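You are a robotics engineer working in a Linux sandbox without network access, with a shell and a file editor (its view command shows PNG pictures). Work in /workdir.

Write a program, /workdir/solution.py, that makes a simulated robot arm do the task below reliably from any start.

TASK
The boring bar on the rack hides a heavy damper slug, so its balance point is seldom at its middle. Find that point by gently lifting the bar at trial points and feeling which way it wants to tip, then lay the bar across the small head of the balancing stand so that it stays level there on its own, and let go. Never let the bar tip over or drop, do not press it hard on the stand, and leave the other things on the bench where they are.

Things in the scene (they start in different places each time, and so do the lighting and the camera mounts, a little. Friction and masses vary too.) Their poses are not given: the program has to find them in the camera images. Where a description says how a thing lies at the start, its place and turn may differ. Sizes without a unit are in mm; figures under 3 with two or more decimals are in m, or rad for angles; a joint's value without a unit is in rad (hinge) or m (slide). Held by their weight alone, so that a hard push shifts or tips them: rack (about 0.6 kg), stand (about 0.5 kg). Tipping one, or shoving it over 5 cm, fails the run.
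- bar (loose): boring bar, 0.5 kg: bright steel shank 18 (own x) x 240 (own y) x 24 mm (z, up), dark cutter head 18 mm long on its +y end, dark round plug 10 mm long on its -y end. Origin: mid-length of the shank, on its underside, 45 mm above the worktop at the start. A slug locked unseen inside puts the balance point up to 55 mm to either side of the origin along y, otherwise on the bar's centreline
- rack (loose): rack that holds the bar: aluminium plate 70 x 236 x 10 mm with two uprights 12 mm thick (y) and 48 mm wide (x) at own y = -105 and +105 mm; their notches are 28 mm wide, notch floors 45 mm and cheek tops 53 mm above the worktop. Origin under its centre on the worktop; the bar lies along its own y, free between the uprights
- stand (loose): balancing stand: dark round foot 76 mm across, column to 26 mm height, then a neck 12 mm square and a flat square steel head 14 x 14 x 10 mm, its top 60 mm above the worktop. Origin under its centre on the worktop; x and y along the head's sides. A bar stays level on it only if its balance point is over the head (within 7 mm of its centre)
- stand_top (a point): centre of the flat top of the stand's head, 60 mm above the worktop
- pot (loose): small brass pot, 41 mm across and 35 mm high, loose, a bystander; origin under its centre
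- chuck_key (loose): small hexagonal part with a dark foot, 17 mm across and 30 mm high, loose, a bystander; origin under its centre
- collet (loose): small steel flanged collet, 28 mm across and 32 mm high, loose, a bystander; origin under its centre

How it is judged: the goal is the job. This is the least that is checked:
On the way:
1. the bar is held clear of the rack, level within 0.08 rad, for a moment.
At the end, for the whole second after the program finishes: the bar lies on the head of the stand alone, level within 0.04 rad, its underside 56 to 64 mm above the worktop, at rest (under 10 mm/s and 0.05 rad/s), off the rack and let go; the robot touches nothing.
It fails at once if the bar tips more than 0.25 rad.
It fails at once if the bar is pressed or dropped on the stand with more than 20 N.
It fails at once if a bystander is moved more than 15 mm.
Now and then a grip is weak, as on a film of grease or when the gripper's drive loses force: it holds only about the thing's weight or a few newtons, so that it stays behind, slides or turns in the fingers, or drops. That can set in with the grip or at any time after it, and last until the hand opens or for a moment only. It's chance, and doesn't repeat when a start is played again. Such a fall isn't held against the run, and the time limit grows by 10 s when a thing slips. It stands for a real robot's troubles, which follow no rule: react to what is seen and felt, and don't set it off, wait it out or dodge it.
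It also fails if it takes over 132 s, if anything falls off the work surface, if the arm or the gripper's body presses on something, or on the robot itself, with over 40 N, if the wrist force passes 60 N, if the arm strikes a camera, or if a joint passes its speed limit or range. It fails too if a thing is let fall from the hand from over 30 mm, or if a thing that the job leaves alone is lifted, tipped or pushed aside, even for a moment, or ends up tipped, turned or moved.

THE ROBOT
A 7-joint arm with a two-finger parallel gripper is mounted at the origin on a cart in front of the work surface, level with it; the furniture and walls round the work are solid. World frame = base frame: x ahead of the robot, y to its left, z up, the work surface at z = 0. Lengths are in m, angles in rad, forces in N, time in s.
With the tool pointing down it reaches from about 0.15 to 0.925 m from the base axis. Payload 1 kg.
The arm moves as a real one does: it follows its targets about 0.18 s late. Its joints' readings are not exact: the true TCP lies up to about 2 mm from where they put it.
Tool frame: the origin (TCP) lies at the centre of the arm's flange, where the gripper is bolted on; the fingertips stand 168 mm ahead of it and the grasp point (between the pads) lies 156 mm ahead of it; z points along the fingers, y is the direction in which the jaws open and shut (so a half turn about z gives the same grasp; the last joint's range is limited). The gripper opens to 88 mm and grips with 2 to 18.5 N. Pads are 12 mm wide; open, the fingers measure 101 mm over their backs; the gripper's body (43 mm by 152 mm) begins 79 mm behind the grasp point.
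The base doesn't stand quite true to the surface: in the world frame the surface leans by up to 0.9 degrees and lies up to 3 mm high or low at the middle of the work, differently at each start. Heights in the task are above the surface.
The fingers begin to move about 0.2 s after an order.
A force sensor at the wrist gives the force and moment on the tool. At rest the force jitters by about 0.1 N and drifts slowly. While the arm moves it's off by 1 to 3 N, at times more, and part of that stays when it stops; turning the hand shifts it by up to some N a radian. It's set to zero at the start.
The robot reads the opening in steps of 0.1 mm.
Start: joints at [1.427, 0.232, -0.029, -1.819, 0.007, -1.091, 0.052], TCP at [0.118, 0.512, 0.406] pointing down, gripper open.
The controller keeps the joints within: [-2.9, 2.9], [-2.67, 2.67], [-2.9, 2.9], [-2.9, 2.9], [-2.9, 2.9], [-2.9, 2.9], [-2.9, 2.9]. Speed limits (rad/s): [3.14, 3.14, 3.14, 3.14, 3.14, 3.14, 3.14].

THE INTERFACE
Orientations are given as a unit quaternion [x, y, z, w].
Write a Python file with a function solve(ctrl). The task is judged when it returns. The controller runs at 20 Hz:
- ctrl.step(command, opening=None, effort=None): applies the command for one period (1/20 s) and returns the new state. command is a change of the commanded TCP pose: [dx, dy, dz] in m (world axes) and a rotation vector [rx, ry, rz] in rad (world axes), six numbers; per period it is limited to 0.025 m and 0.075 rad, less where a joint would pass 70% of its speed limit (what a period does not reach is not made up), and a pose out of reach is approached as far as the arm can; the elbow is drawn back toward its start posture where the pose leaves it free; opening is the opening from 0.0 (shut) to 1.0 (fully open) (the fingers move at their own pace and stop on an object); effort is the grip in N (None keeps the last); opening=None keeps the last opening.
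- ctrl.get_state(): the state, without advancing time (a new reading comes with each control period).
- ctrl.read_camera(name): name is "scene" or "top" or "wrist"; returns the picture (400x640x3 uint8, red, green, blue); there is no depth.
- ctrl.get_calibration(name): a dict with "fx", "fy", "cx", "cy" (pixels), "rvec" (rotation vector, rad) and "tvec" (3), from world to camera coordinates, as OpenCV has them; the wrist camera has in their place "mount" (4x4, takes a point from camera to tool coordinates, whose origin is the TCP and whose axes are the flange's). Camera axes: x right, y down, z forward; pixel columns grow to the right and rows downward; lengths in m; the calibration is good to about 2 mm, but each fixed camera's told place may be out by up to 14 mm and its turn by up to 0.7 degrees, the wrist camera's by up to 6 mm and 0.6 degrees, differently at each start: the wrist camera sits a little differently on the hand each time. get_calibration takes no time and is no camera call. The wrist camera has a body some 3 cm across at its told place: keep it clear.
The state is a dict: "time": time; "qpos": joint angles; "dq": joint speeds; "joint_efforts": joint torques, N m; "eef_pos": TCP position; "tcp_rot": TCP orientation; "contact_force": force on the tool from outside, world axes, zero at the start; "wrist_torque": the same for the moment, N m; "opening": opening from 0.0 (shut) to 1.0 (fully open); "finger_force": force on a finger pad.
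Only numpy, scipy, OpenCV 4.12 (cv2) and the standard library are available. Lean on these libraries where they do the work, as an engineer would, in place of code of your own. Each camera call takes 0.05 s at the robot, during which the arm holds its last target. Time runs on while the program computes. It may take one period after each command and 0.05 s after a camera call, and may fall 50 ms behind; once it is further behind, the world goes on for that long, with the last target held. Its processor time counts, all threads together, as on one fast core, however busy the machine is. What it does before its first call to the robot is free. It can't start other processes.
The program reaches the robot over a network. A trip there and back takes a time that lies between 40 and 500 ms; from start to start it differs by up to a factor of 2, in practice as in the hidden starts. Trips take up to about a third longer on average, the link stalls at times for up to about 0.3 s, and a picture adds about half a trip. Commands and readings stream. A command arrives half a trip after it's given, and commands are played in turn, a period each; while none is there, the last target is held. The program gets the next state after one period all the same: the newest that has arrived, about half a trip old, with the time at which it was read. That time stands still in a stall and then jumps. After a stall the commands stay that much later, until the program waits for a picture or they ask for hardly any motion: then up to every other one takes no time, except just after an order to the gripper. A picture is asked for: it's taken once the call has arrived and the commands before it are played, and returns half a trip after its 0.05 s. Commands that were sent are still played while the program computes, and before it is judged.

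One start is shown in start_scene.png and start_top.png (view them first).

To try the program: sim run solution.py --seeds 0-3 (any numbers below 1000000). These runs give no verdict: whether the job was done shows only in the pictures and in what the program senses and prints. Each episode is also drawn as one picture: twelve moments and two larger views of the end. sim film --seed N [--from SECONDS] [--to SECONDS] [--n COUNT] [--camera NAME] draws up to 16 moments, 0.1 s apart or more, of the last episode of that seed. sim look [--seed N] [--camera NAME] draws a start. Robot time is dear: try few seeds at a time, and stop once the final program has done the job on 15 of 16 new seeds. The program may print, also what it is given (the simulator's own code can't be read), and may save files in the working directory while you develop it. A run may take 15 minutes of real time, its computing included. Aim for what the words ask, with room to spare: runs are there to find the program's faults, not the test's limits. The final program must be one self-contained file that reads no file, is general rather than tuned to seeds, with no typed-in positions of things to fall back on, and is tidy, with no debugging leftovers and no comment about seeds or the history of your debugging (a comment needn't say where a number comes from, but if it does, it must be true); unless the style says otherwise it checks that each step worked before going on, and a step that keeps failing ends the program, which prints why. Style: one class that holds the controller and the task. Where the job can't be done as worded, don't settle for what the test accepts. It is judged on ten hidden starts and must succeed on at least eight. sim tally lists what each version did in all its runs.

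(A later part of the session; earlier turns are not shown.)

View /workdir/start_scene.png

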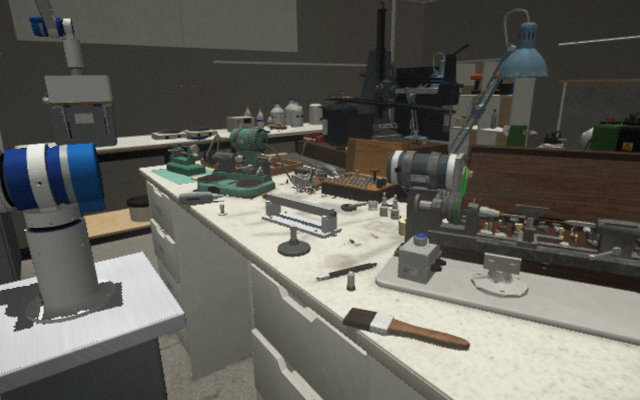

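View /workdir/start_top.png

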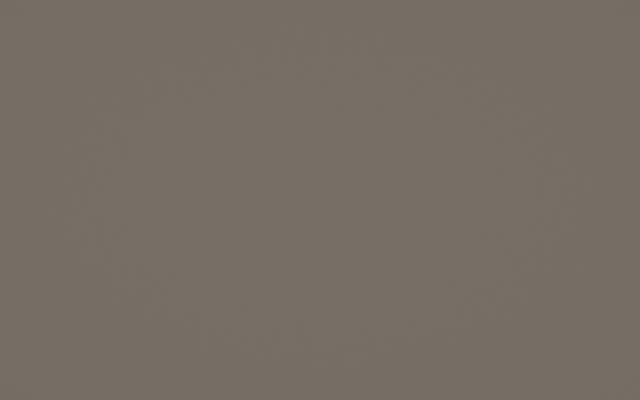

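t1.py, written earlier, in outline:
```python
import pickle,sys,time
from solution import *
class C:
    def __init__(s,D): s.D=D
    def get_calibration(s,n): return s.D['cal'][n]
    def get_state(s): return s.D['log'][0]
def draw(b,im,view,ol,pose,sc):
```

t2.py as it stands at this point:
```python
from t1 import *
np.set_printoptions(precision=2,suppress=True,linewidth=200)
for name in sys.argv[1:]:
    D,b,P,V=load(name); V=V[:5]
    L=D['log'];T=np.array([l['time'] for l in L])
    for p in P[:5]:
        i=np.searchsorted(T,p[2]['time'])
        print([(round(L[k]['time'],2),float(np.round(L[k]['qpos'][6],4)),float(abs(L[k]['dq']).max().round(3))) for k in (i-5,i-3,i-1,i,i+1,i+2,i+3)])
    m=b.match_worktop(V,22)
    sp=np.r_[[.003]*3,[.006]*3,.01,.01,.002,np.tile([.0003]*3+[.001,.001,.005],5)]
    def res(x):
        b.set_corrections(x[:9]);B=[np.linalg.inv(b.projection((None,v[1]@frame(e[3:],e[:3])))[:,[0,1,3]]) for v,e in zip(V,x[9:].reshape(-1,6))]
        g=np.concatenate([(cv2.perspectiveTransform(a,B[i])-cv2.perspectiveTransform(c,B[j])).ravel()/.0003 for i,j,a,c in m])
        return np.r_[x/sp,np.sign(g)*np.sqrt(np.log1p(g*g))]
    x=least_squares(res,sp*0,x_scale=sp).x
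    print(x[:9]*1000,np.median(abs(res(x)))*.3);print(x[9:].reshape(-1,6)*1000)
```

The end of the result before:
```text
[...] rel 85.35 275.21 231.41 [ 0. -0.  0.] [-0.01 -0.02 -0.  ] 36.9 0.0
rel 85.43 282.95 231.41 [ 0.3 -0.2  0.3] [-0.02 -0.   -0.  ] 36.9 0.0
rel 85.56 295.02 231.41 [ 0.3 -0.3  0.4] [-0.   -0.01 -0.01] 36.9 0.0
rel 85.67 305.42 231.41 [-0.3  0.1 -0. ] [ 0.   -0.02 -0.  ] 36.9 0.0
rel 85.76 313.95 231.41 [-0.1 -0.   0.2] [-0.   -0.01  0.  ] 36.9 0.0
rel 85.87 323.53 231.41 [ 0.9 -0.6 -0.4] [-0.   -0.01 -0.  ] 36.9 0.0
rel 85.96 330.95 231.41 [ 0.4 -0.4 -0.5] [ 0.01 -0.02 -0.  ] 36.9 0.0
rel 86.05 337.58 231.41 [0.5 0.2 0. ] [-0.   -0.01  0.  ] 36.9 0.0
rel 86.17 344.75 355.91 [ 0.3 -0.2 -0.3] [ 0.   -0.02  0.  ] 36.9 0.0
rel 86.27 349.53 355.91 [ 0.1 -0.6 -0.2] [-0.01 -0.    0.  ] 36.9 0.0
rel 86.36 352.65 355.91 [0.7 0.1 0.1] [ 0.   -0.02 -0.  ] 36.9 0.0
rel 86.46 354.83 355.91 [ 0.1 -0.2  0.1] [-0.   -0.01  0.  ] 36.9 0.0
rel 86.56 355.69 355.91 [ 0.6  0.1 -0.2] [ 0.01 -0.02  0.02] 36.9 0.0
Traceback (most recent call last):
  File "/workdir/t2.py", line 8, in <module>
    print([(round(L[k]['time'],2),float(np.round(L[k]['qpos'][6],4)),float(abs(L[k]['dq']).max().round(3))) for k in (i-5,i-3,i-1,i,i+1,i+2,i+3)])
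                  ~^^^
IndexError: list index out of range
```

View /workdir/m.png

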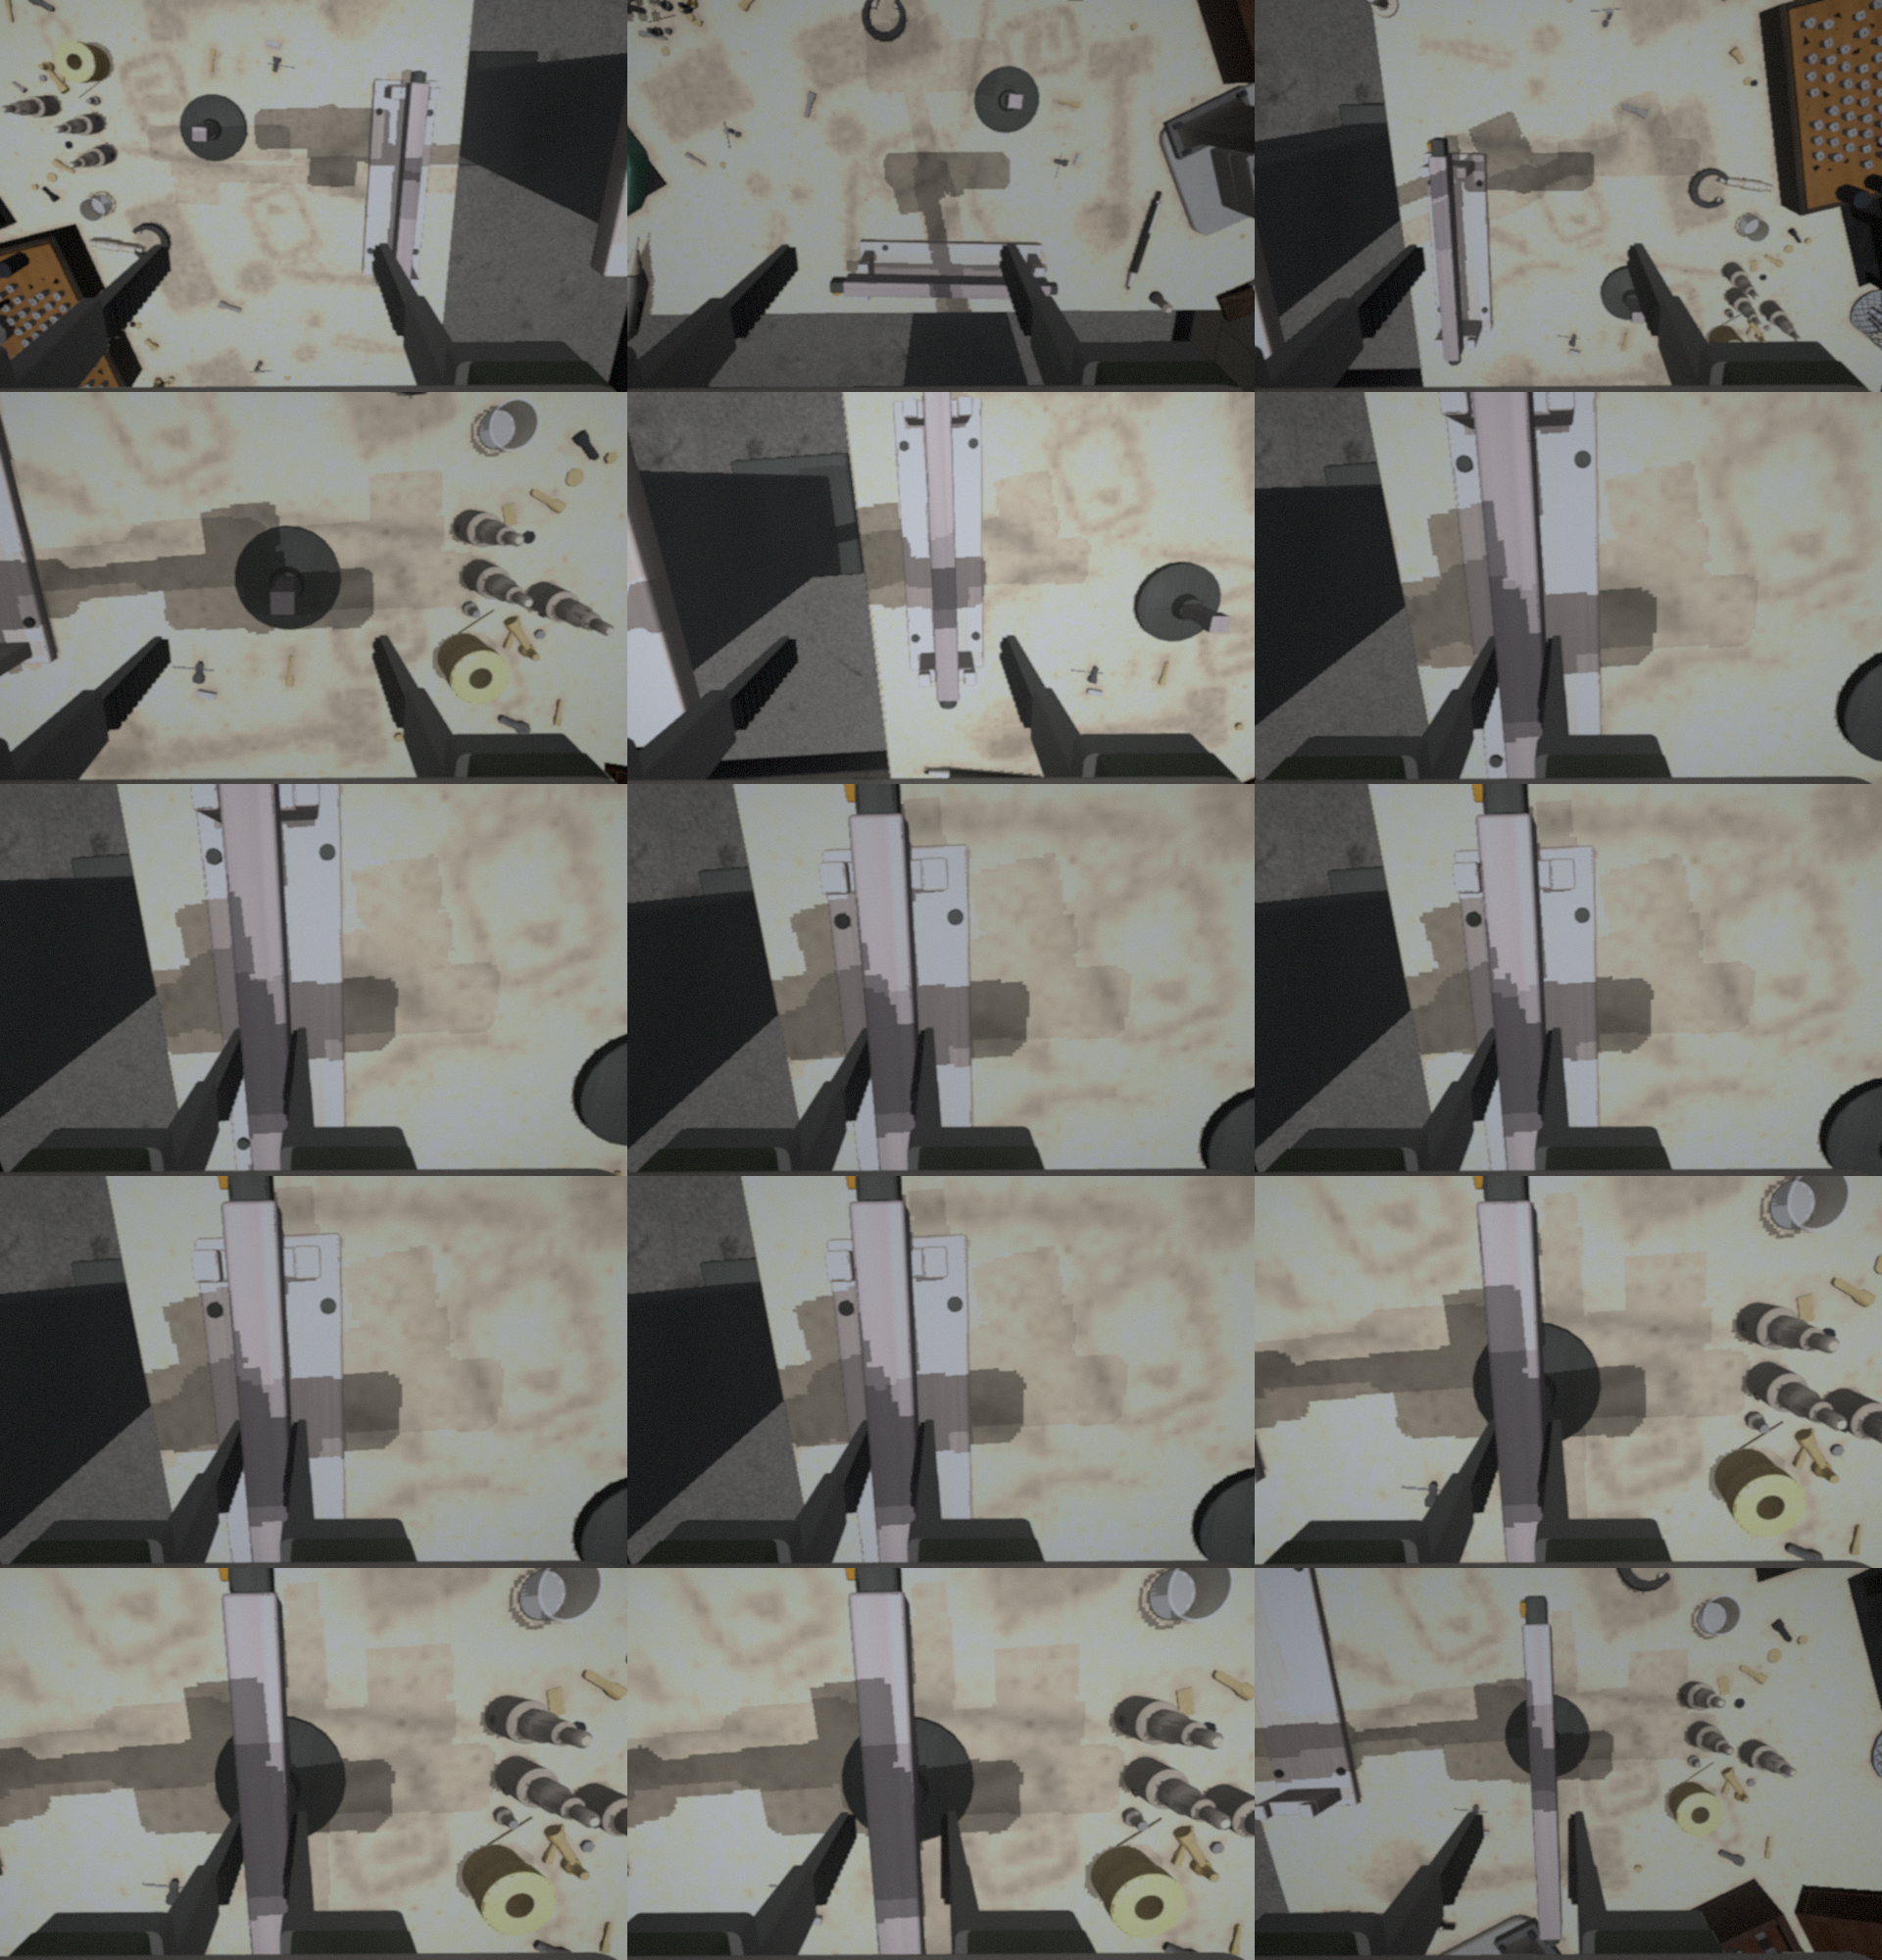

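```bash
cd /workdir; cat > t2.py <<'E'
from t1 import *
np.set_printoptions(precision=2,suppress=True,linewidth=200)
for name in sys.argv[1:]:
  D,b,P,V=load(name); print(name,D['cal']['wrist']['mount'][:3].ravel()*100,D['cal']['wrist']['fx'])
  for wt in ([.3,.59,.11],[.2,.3,.5],[0,0,1]):
   for n in (3,5):
    b.set_corrections(np.zeros(9))
    V=[(np.log(p[1].astype(np.float32)@np.float32(wt)+8),v[1]) for p,v in zip(P,load(name)[3])][:n]
    m=b.match_worktop(V,22)
    sp=np.r_[[.003]*3,[.006]*3,.01,.01,.002,np.tile([.0003]*3+[.001,.001,.001],n)]
    def res(x,s):
        b.set_corrections(x[:9]);B=[np.linalg.inv(b.projection((None,v[1]@frame(e[3:],e[:3])))[:,[0,1,3]]) for v,e in zip(V,x[9:].reshape(-1,6))]
        g=np.concatenate([(cv2.perspectiveTransform(a,B[i])-cv2.perspectiveTransform(c,B[j])).ravel()/s for i,j,a,c in m])
        return np.r_[x/sp,np.sign(g)*np.sqrt(np.log1p(g*g))]
    x=sp*0;t=time.time()
    for s in (.003,.0004): x=least_squares(res,x,x_scale=sp,args=(s,),ftol=1e-5).x
    r=abs(res(x,s)[len(x):]).reshape(-1,2).max(1)
    print(wt,n,x[:9]*1000,len(r),(r<1).sum(),np.median(r).round(2),round(time.time()-t,2))
D,b,P,V=load('b1');b.calibrate(V[:5],22)
ol=np.vstack([edge((-.03,s*.008,0),(.085,s*.008,0),40,(0,s),.5,False) for s in (-1,1)])
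for k in range(5,13):
    H=np.linalg.inv(b.bench)@V[k][1]; p=(H@[0,0,.151,1])[:3]; pose=np.r_[p,np.arctan2(H[1,0],H[0,0]),0]
    if k in(5,7,9):
        r,q=b.refine(ol,[V[k]],pose,(0,3)); d=r-pose; print('ref',d*1000,q)
    for z0,p0 in ((0,0),(-.005,0),(0,.05),(0,-.05)):
        r,q=b.refine(ol,[V[k]],pose+d+[0,0,z0,0,p0],(2,4)); print(P[k][3],(r-pose-d)[[2,4]]*1000,round(q,2),end=' | ')
    print()
cv2.imwrite('m.png',np.hstack([cv2.resize(P[k][1][:,190:340,::-1],None,fx=3,fy=3,interpolation=cv2.INTER_CUBIC) for k in (5,6,9,11)]))
E
python3 t2.py b0 b1 a0 a1
```

View /workdir/m.png

```text
b0 [  0.08 -96.2  -27.31   7.15 100.     0.05   0.12   1.92  -0.1  -27.31  96.2    1.92] 386.52440835617523
[0.3, 0.59, 0.11] 3 [ -1.82  -0.27   3.12   2.97   1.91   4.38   4.17 -15.49   1.35] 412 308 0.38 0.07
[0.3, 0.59, 0.11] 5 [ -0.91  -0.55   0.6    2.95   0.84   9.53   3.8  -15.16   0.25] 758 523 0.45 0.14
[0.2, 0.3, 0.5] 3 [ -1.9   -0.29   2.99   3.     2.08   3.86   4.27 -15.62   1.3 ] 413 309 0.38 0.08
[0.2, 0.3, 0.5] 5 [ -0.95  -0.54   0.61   3.     0.93   9.37   3.84 -15.31   0.24] 756 525 0.44 0.15
[0, 0, 1] 3 [ -1.87  -0.28   2.75   3.06   2.03   4.43   4.5  -16.02   1.2 ] 404 309 0.4 0.05
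[0, 0, 1] 5 [ -0.98  -0.5    0.63   3.11   0.99   9.58   3.98 -15.68   0.24] 748 532 0.46 0.13
b1 [  0.08 -96.2  -27.31   7.15 100.     0.05   0.12   1.92  -0.1  -27.31  96.2    1.92] 386.52440835617523
[0.3, 0.59, 0.11] 3 [-1.26  1.43  3.23  4.61 -1.29  5.72 -2.35  6.81  1.21] 317 154 1.01 0.07
[0.3, 0.59, 0.11] 5 [-0.03  0.87 -0.24  4.11 -2.69 14.14 -3.09  6.86 -0.19] 633 306 1.02 0.17
[0.2, 0.3, 0.5] 3 [-1.49  1.19  3.32  4.   -0.88  6.17 -2.75  7.77  1.28] 396 239 0.72 0.06
[0.2, 0.3, 0.5] 5 [-0.04  0.79 -0.33  3.9  -2.75 14.25 -3.18  7.63 -0.2 ] 757 432 0.8 0.16
[0, 0, 1] 3 [-1.7   1.04  3.26  3.72 -0.49  4.94 -2.9   7.59  1.27] 411 277 0.58 0.06
[0, 0, 1] 5 [-0.09  0.7  -0.35  3.68 -2.63 14.01 -3.14  7.58 -0.18] 787 500 0.67 0.16
a0 [  0.08 -96.2  -27.31   7.15 100.     0.05   0.12   1.92  -0.1  -27.31  96.2    1.92] 386.52440835617523
[0.3, 0.59, 0.11] 3 [ 2.42 -3.43  0.93  3.14  1.77  2.3  -0.96 10.61  0.81] 385 282 0.4 0.07
[0.3, 0.59, 0.11] 5 [ 2.59 -3.3   1.3   2.86  0.77  1.8  -1.45 12.19  0.95] 1120 785 0.47 0.17
[0.2, 0.3, 0.5] 3 [ 2.47 -3.4   0.92  3.23  1.67  2.28 -0.77 10.7   0.8 ] 384 285 0.4 0.06
[0.2, 0.3, 0.5] 5 [ 2.52 -3.32  1.28  2.84  0.91  1.32 -1.46 12.25  0.94] 1117 789 0.45 0.15
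[0, 0, 1] 3 [ 2.44 -3.34  0.95  3.43  1.74  1.89 -0.46 10.63  0.81] 384 281 0.42 0.06
[0, 0, 1] 5 [ 2.45 -3.32  1.3   2.86  1.07  0.9  -1.46 12.31  0.94] 1113 784 0.45 0.15
a1 [  0.08 -96.2  -27.31   7.16 100.     0.05   0.12   1.92  -0.1  -27.31  96.2    1.92] 386.52440835617523
[0.3, 0.59, 0.11] 3 [-1.11 -5.18 -1.   -0.02 -5.23  0.51 10.42 -3.75  0.21] 359 271 0.41 0.06
[0.3, 0.59, 0.11] 5 [-0.98 -5.17 -0.69 -0.01 -5.7  -0.01  9.69 -3.06  0.34] 1149 838 0.44 0.15
[0.2, 0.3, 0.5] 3 [-1.09 -5.11 -0.99  0.15 -5.27  0.31 10.65 -3.67  0.2 ] 359 273 0.41 0.06
[0.2, 0.3, 0.5] 5 [-1.15 -5.14 -0.68  0.09 -5.38 -1.13  9.71 -3.15  0.33] 1151 845 0.43 0.15
[0, 0, 1] 3 [-1.04 -5.03 -0.92  0.3  -5.41  0.46 11.23 -3.63  0.22] 361 275 0.41 0.06
[0, 0, 1] 5 [-1.23 -5.16 -0.7   0.04 -5.21 -1.31  9.83 -3.15  0.33] 1157 840 0.47 0.16
ref [-0.07  0.    0.    1.43  0.  ] 0.8805220277048648
close0 [  4.81 -33.22] 0.96 | close0 [  3.52 -71.07] 0.96 | close0 [  4.19 -16.26] 0.94 | close0 [  2.31 -88.19] 0.95 | 
lift0 [  2.66 -71.33] 0.98 | lift0 [  2.69 -70.46] 0.98 | lift0 [  2.69 -70.64] 0.98 | lift0 [  2.91 -67.43] 0.98 | 
ref [-0.58  0.    0.   -4.86  0.  ] 0.974826667457819
close1 [  0.46 -26.15] 0.94 | close1 [  0.51 -24.5 ] 0.95 | close1 [  0.52 -24.49] 0.95 | close1 [  0.63 -23.1 ] 0.94 | 
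lift1 [  0.55 -16.02] 0.96 | lift1 [  0.52 -17.33] 0.96 | lift1 [  0.57 -17.96] 0.96 | lift1 [  0.55 -16.37] 0.96 | 
ref [-0.48  0.    0.   -8.76  0.  ] 0.9608955943956972
close2 [  0.91 -37.07] 0.94 | close2 [  0.94 -37.02] 0.94 | close2 [  0.91 -37.76] 0.94 | close2 [  0.9  -37.47] 0.94 | 
lift2 [  0.85 -13.1 ] 0.95 | lift2 [  0.84 -14.5 ] 0.95 | lift2 [  0.85 -16.02] 0.95 | lift2 [  0.85 -15.53] 0.95 | 
carry [  0.91 -21.18] 0.97 | carry [  0.79 -21.31] 0.97 | carry [  0.87 -20.03] 0.97 | carry [  1.87 -76.52] 0.91 | 
touch [  0.77 -25.62] 0.93 | touch [  0.75 -24.38] 0.94 | touch [  0.7  -26.32] 0.94 | touch [  1.6  -78.86] 0.9 |
```

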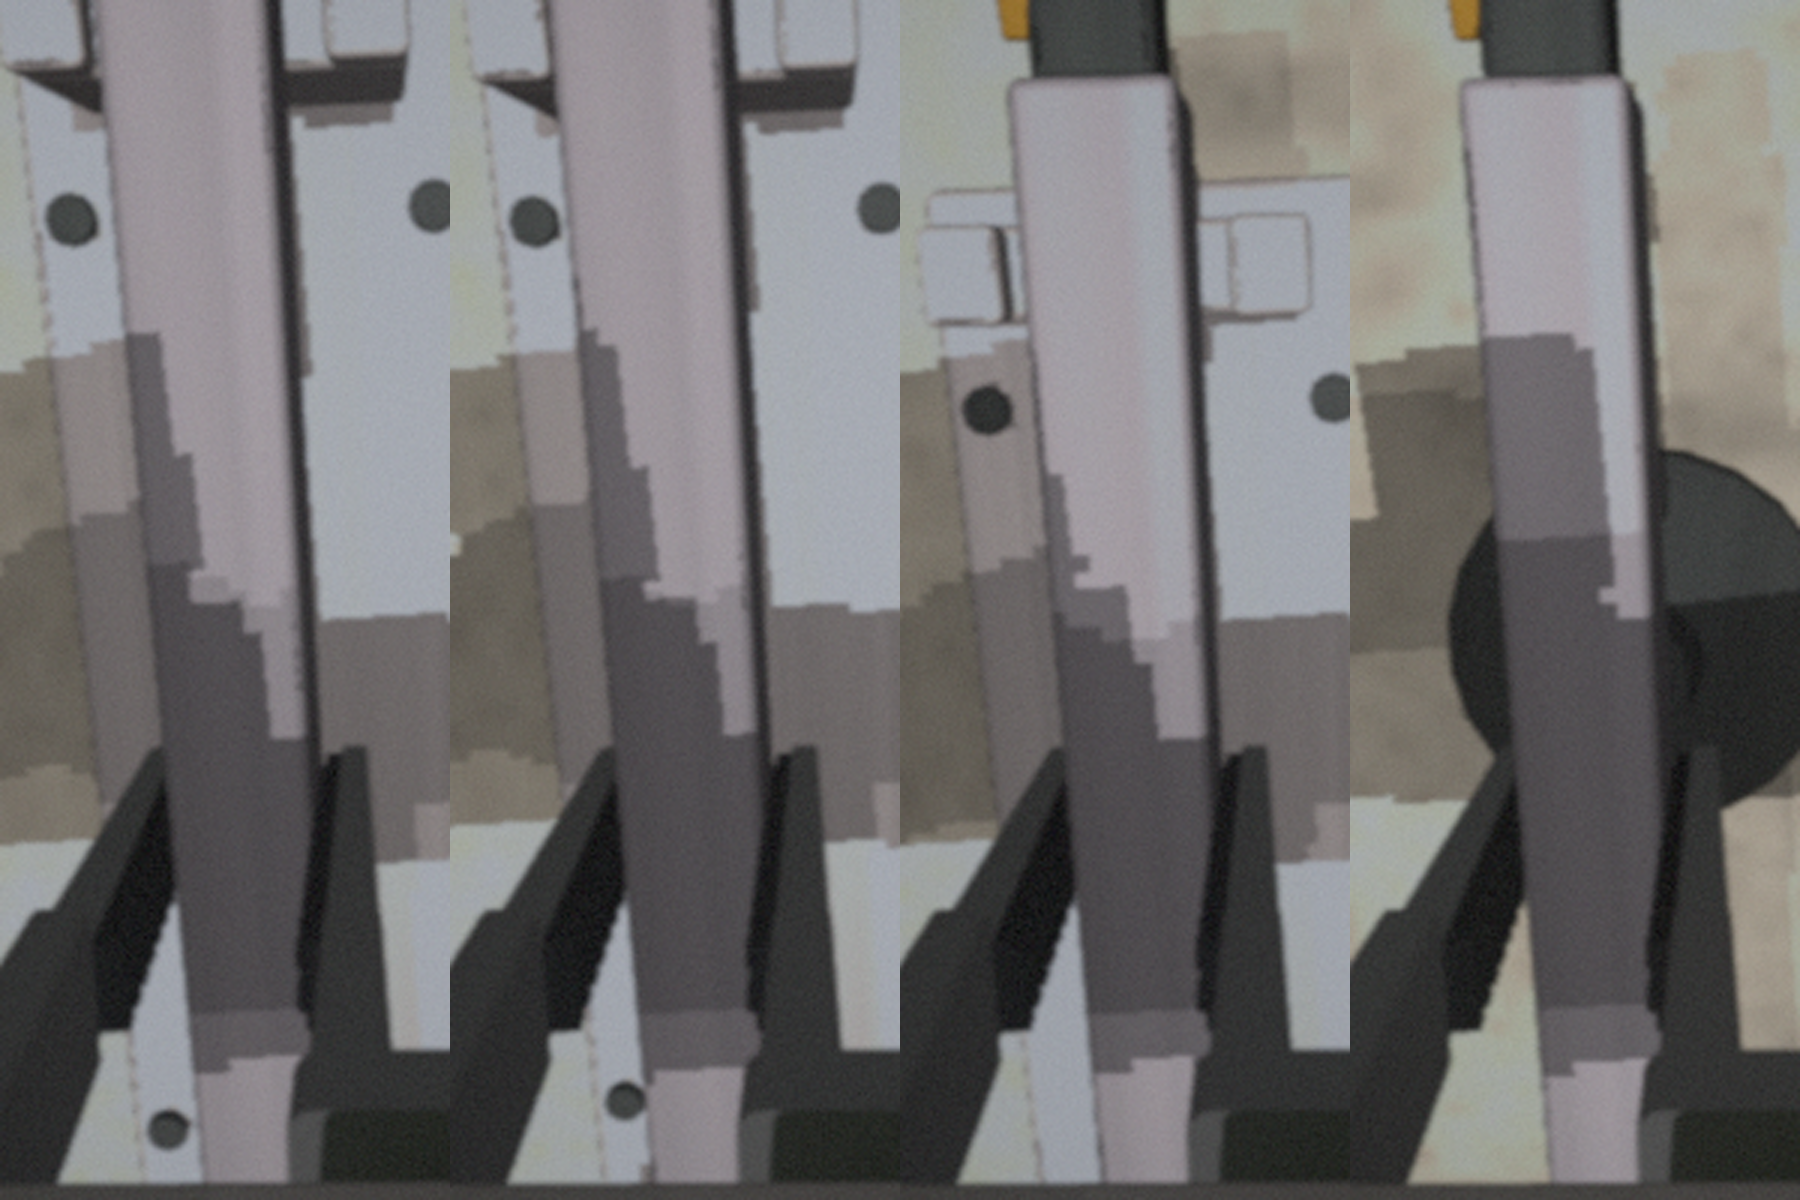

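```bash
cd /workdir; cat > t2.py <<'E'
from t1 import *
np.set_printoptions(precision=2,suppress=True,linewidth=200)
for name in sys.argv[1:]:
  D,b,P,V0=load(name); print(name)
  V=[(np.log(p[1].astype(np.float32)@np.float32([.1,.2,.7])+8),v[1]) for p,v in zip(P,V0)][:5];n=5
  m=b.match_worktop(V,22);K=b.intrinsics.copy()
  for sl,f,k,c in ((1,1e-6,1e-6,1e-6),(1,.02,1e-6,1e-6),(1,1e-6,.05,1e-6),(1,.02,.05,1e-6),(1,.02,.05,.01),(.1,.02,.05,.01)):
    sp=np.r_[[.003]*3,[.006]*3,.01,.01,.002,f,k,c,c,np.tile([.0003]*3+[.001,.001,.001],n)*sl]
    def und(a,x):
        u=(a-K[:2,2])/K[0,0]-x[11:13]; return u*(1+x[9]+x[10]*(u*u).sum(-1,keepdims=True))*K[0,0]+K[:2,2]
    def res(x,s):
        b.set_corrections(x[:9]);B=[np.linalg.inv(b.projection((None,v[1]@frame(e[3:],e[:3])))[:,[0,1,3]]) for v,e in zip(V,x[13:].reshape(-1,6))]
        g=np.concatenate([(cv2.perspectiveTransform(und(a,x),B[i])-cv2.perspectiveTransform(und(c,x),B[j])).ravel()/s for i,j,a,c in m])
        return np.r_[x/sp,np.sign(g)*np.sqrt(np.log1p(g*g))]
    x=sp*0;t=time.time()
    for s in (.003,.0004): x=least_squares(res,x,x_scale=sp,args=(s,),ftol=1e-5).x
    r=abs(res(x,s)[len(x):]).reshape(-1,2).max(1)
    print(x[:13]*1000,len(r),(r<1).sum(),np.median(r).round(2),(res(x,s)**2).sum().round(), ((x/sp)[13:]**2).sum().round(1))
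E
python3 t2.py b0 b1 a0 a1
```

```text
b0
[ -0.97  -0.53   0.62   3.04   0.97   9.38   3.88 -15.43   0.24  -0.     0.     0.    -0.  ] 754 526 0.45 1366.0 7.1
[ -0.96  -0.67   0.46   2.75   0.91   9.5    3.81 -15.31   0.18  -1.44   0.     0.     0.  ] 754 525 0.45 1365.0 7.5
[ -0.98  -0.54   0.55   2.98   0.95   9.6    3.86 -15.53   0.21  -0.     1.84   0.    -0.  ] 754 528 0.46 1364.0 6.2
[ -0.97  -0.65   0.44   2.78   0.91   9.68   3.81 -15.44   0.17  -1.04   1.73   0.     0.  ] 754 527 0.45 1364.0 6.5
[ -0.87  -0.61   0.35   2.53   0.99   9.63   3.89 -15.48   0.12  -1.84   1.73   0.33   0.39] 754 527 0.45 1363.0 6.9
[ -0.71  -0.16   0.96   3.54   0.18  11.78   2.82 -15.7   -0.34   1.01   2.84  -0.13   0.61] 754 527 0.58 1491.0 66.0
b1
[-0.06  0.74 -0.32  3.79 -2.69 13.96 -3.22  7.56 -0.19 -0.    0.   -0.   -0.  ] 770 465 0.72 1616.0 7.2
[-0.1   0.28 -0.86  2.85 -2.67 13.72 -3.39  7.75 -0.36 -4.4   0.   -0.   -0.  ] 770 467 0.72 1613.0 8.4
[-0.05  0.74 -0.35  3.78 -2.72 14.   -3.22  7.5  -0.19 -0.    0.65 -0.   -0.  ] 770 465 0.73 1616.0 6.9
[-0.1   0.28 -0.86  2.86 -2.67 13.74 -3.39  7.73 -0.36 -4.34  0.18 -0.   -0.  ] 770 468 0.72 1613.0 8.3
[-0.33  0.25 -0.84  2.84 -2.88 13.9  -3.6   7.77 -0.35 -4.33  0.04 -0.78 -0.07] 770 469 0.72 1612.0 8.0
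[ 0.91  1.2  -1.26  3.64 -3.81 15.72 -4.46  7.46  0.17 -0.37  1.83  1.18  0.92] 770 457 0.79 1723.0 49.5
a0
[ 2.48 -3.32  1.29  2.83  1.01  1.1  -1.44 12.29  0.94 -0.   -0.    0.   -0.  ] 1117 791 0.45 2071.0 4.1
[ 2.21 -3.88  1.05  0.73  1.15  0.41 -1.68 12.56  0.87 -9.68 -0.    0.    0.  ] 1117 792 0.46 2060.0 6.9
[ 2.48 -3.33  1.28  2.83  1.    1.1  -1.44 12.3   0.94 -0.   -0.09  0.   -0.  ] 1117 791 0.45 2071.0 4.1
[ 2.23 -3.89  1.03  0.71  1.11  0.42 -1.67 12.59  0.87 -9.7  -0.32  0.    0.  ] 1117 791 0.46 2060.0 6.9
[  2.15  -3.35   1.04  -2.14   1.18   0.36  -1.48  12.61   0.77 -18.76  -0.79   0.36   3.62] 1117 789 0.46 2056.0 12.0
[ 4.32 -3.42  0.5   2.85 -1.89 11.45 -1.33 12.47  0.51 -0.4  -0.45  0.7  -0.31] 1117 784 0.46 2096.0 10.4
a1
[-1.17 -5.15 -0.71  0.09 -5.33 -1.22  9.79 -3.19  0.32 -0.    0.    0.   -0.  ] 1154 846 0.45 1874.0 3.9
[-1.2  -5.39 -0.81 -0.87 -5.41 -1.17  9.79 -3.01  0.3  -4.53 -0.   -0.    0.  ] 1154 843 0.45 1870.0 3.8
[-1.18 -5.14 -0.71  0.1  -5.33 -1.22  9.78 -3.19  0.32 -0.    0.09  0.   -0.  ] 1154 846 0.45 1874.0 4.0
[-1.2  -5.39 -0.82 -0.87 -5.41 -1.19  9.78 -3.01  0.3  -4.52 -0.02 -0.    0.  ] 1154 843 0.45 1870.0 3.8
[ -1.42  -4.83  -0.93  -4.79  -5.51  -1.35   9.86  -3.07   0.14 -17.15  -1.11  -0.19   4.52] 1154 844 0.45 1863.0 9.4
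[-0.36 -5.42 -1.59  0.02 -6.34  2.24  9.93 -2.67 -0.11 -1.11 -0.46  0.65 -0.25] 1154 846 0.45 1890.0 7.2
```

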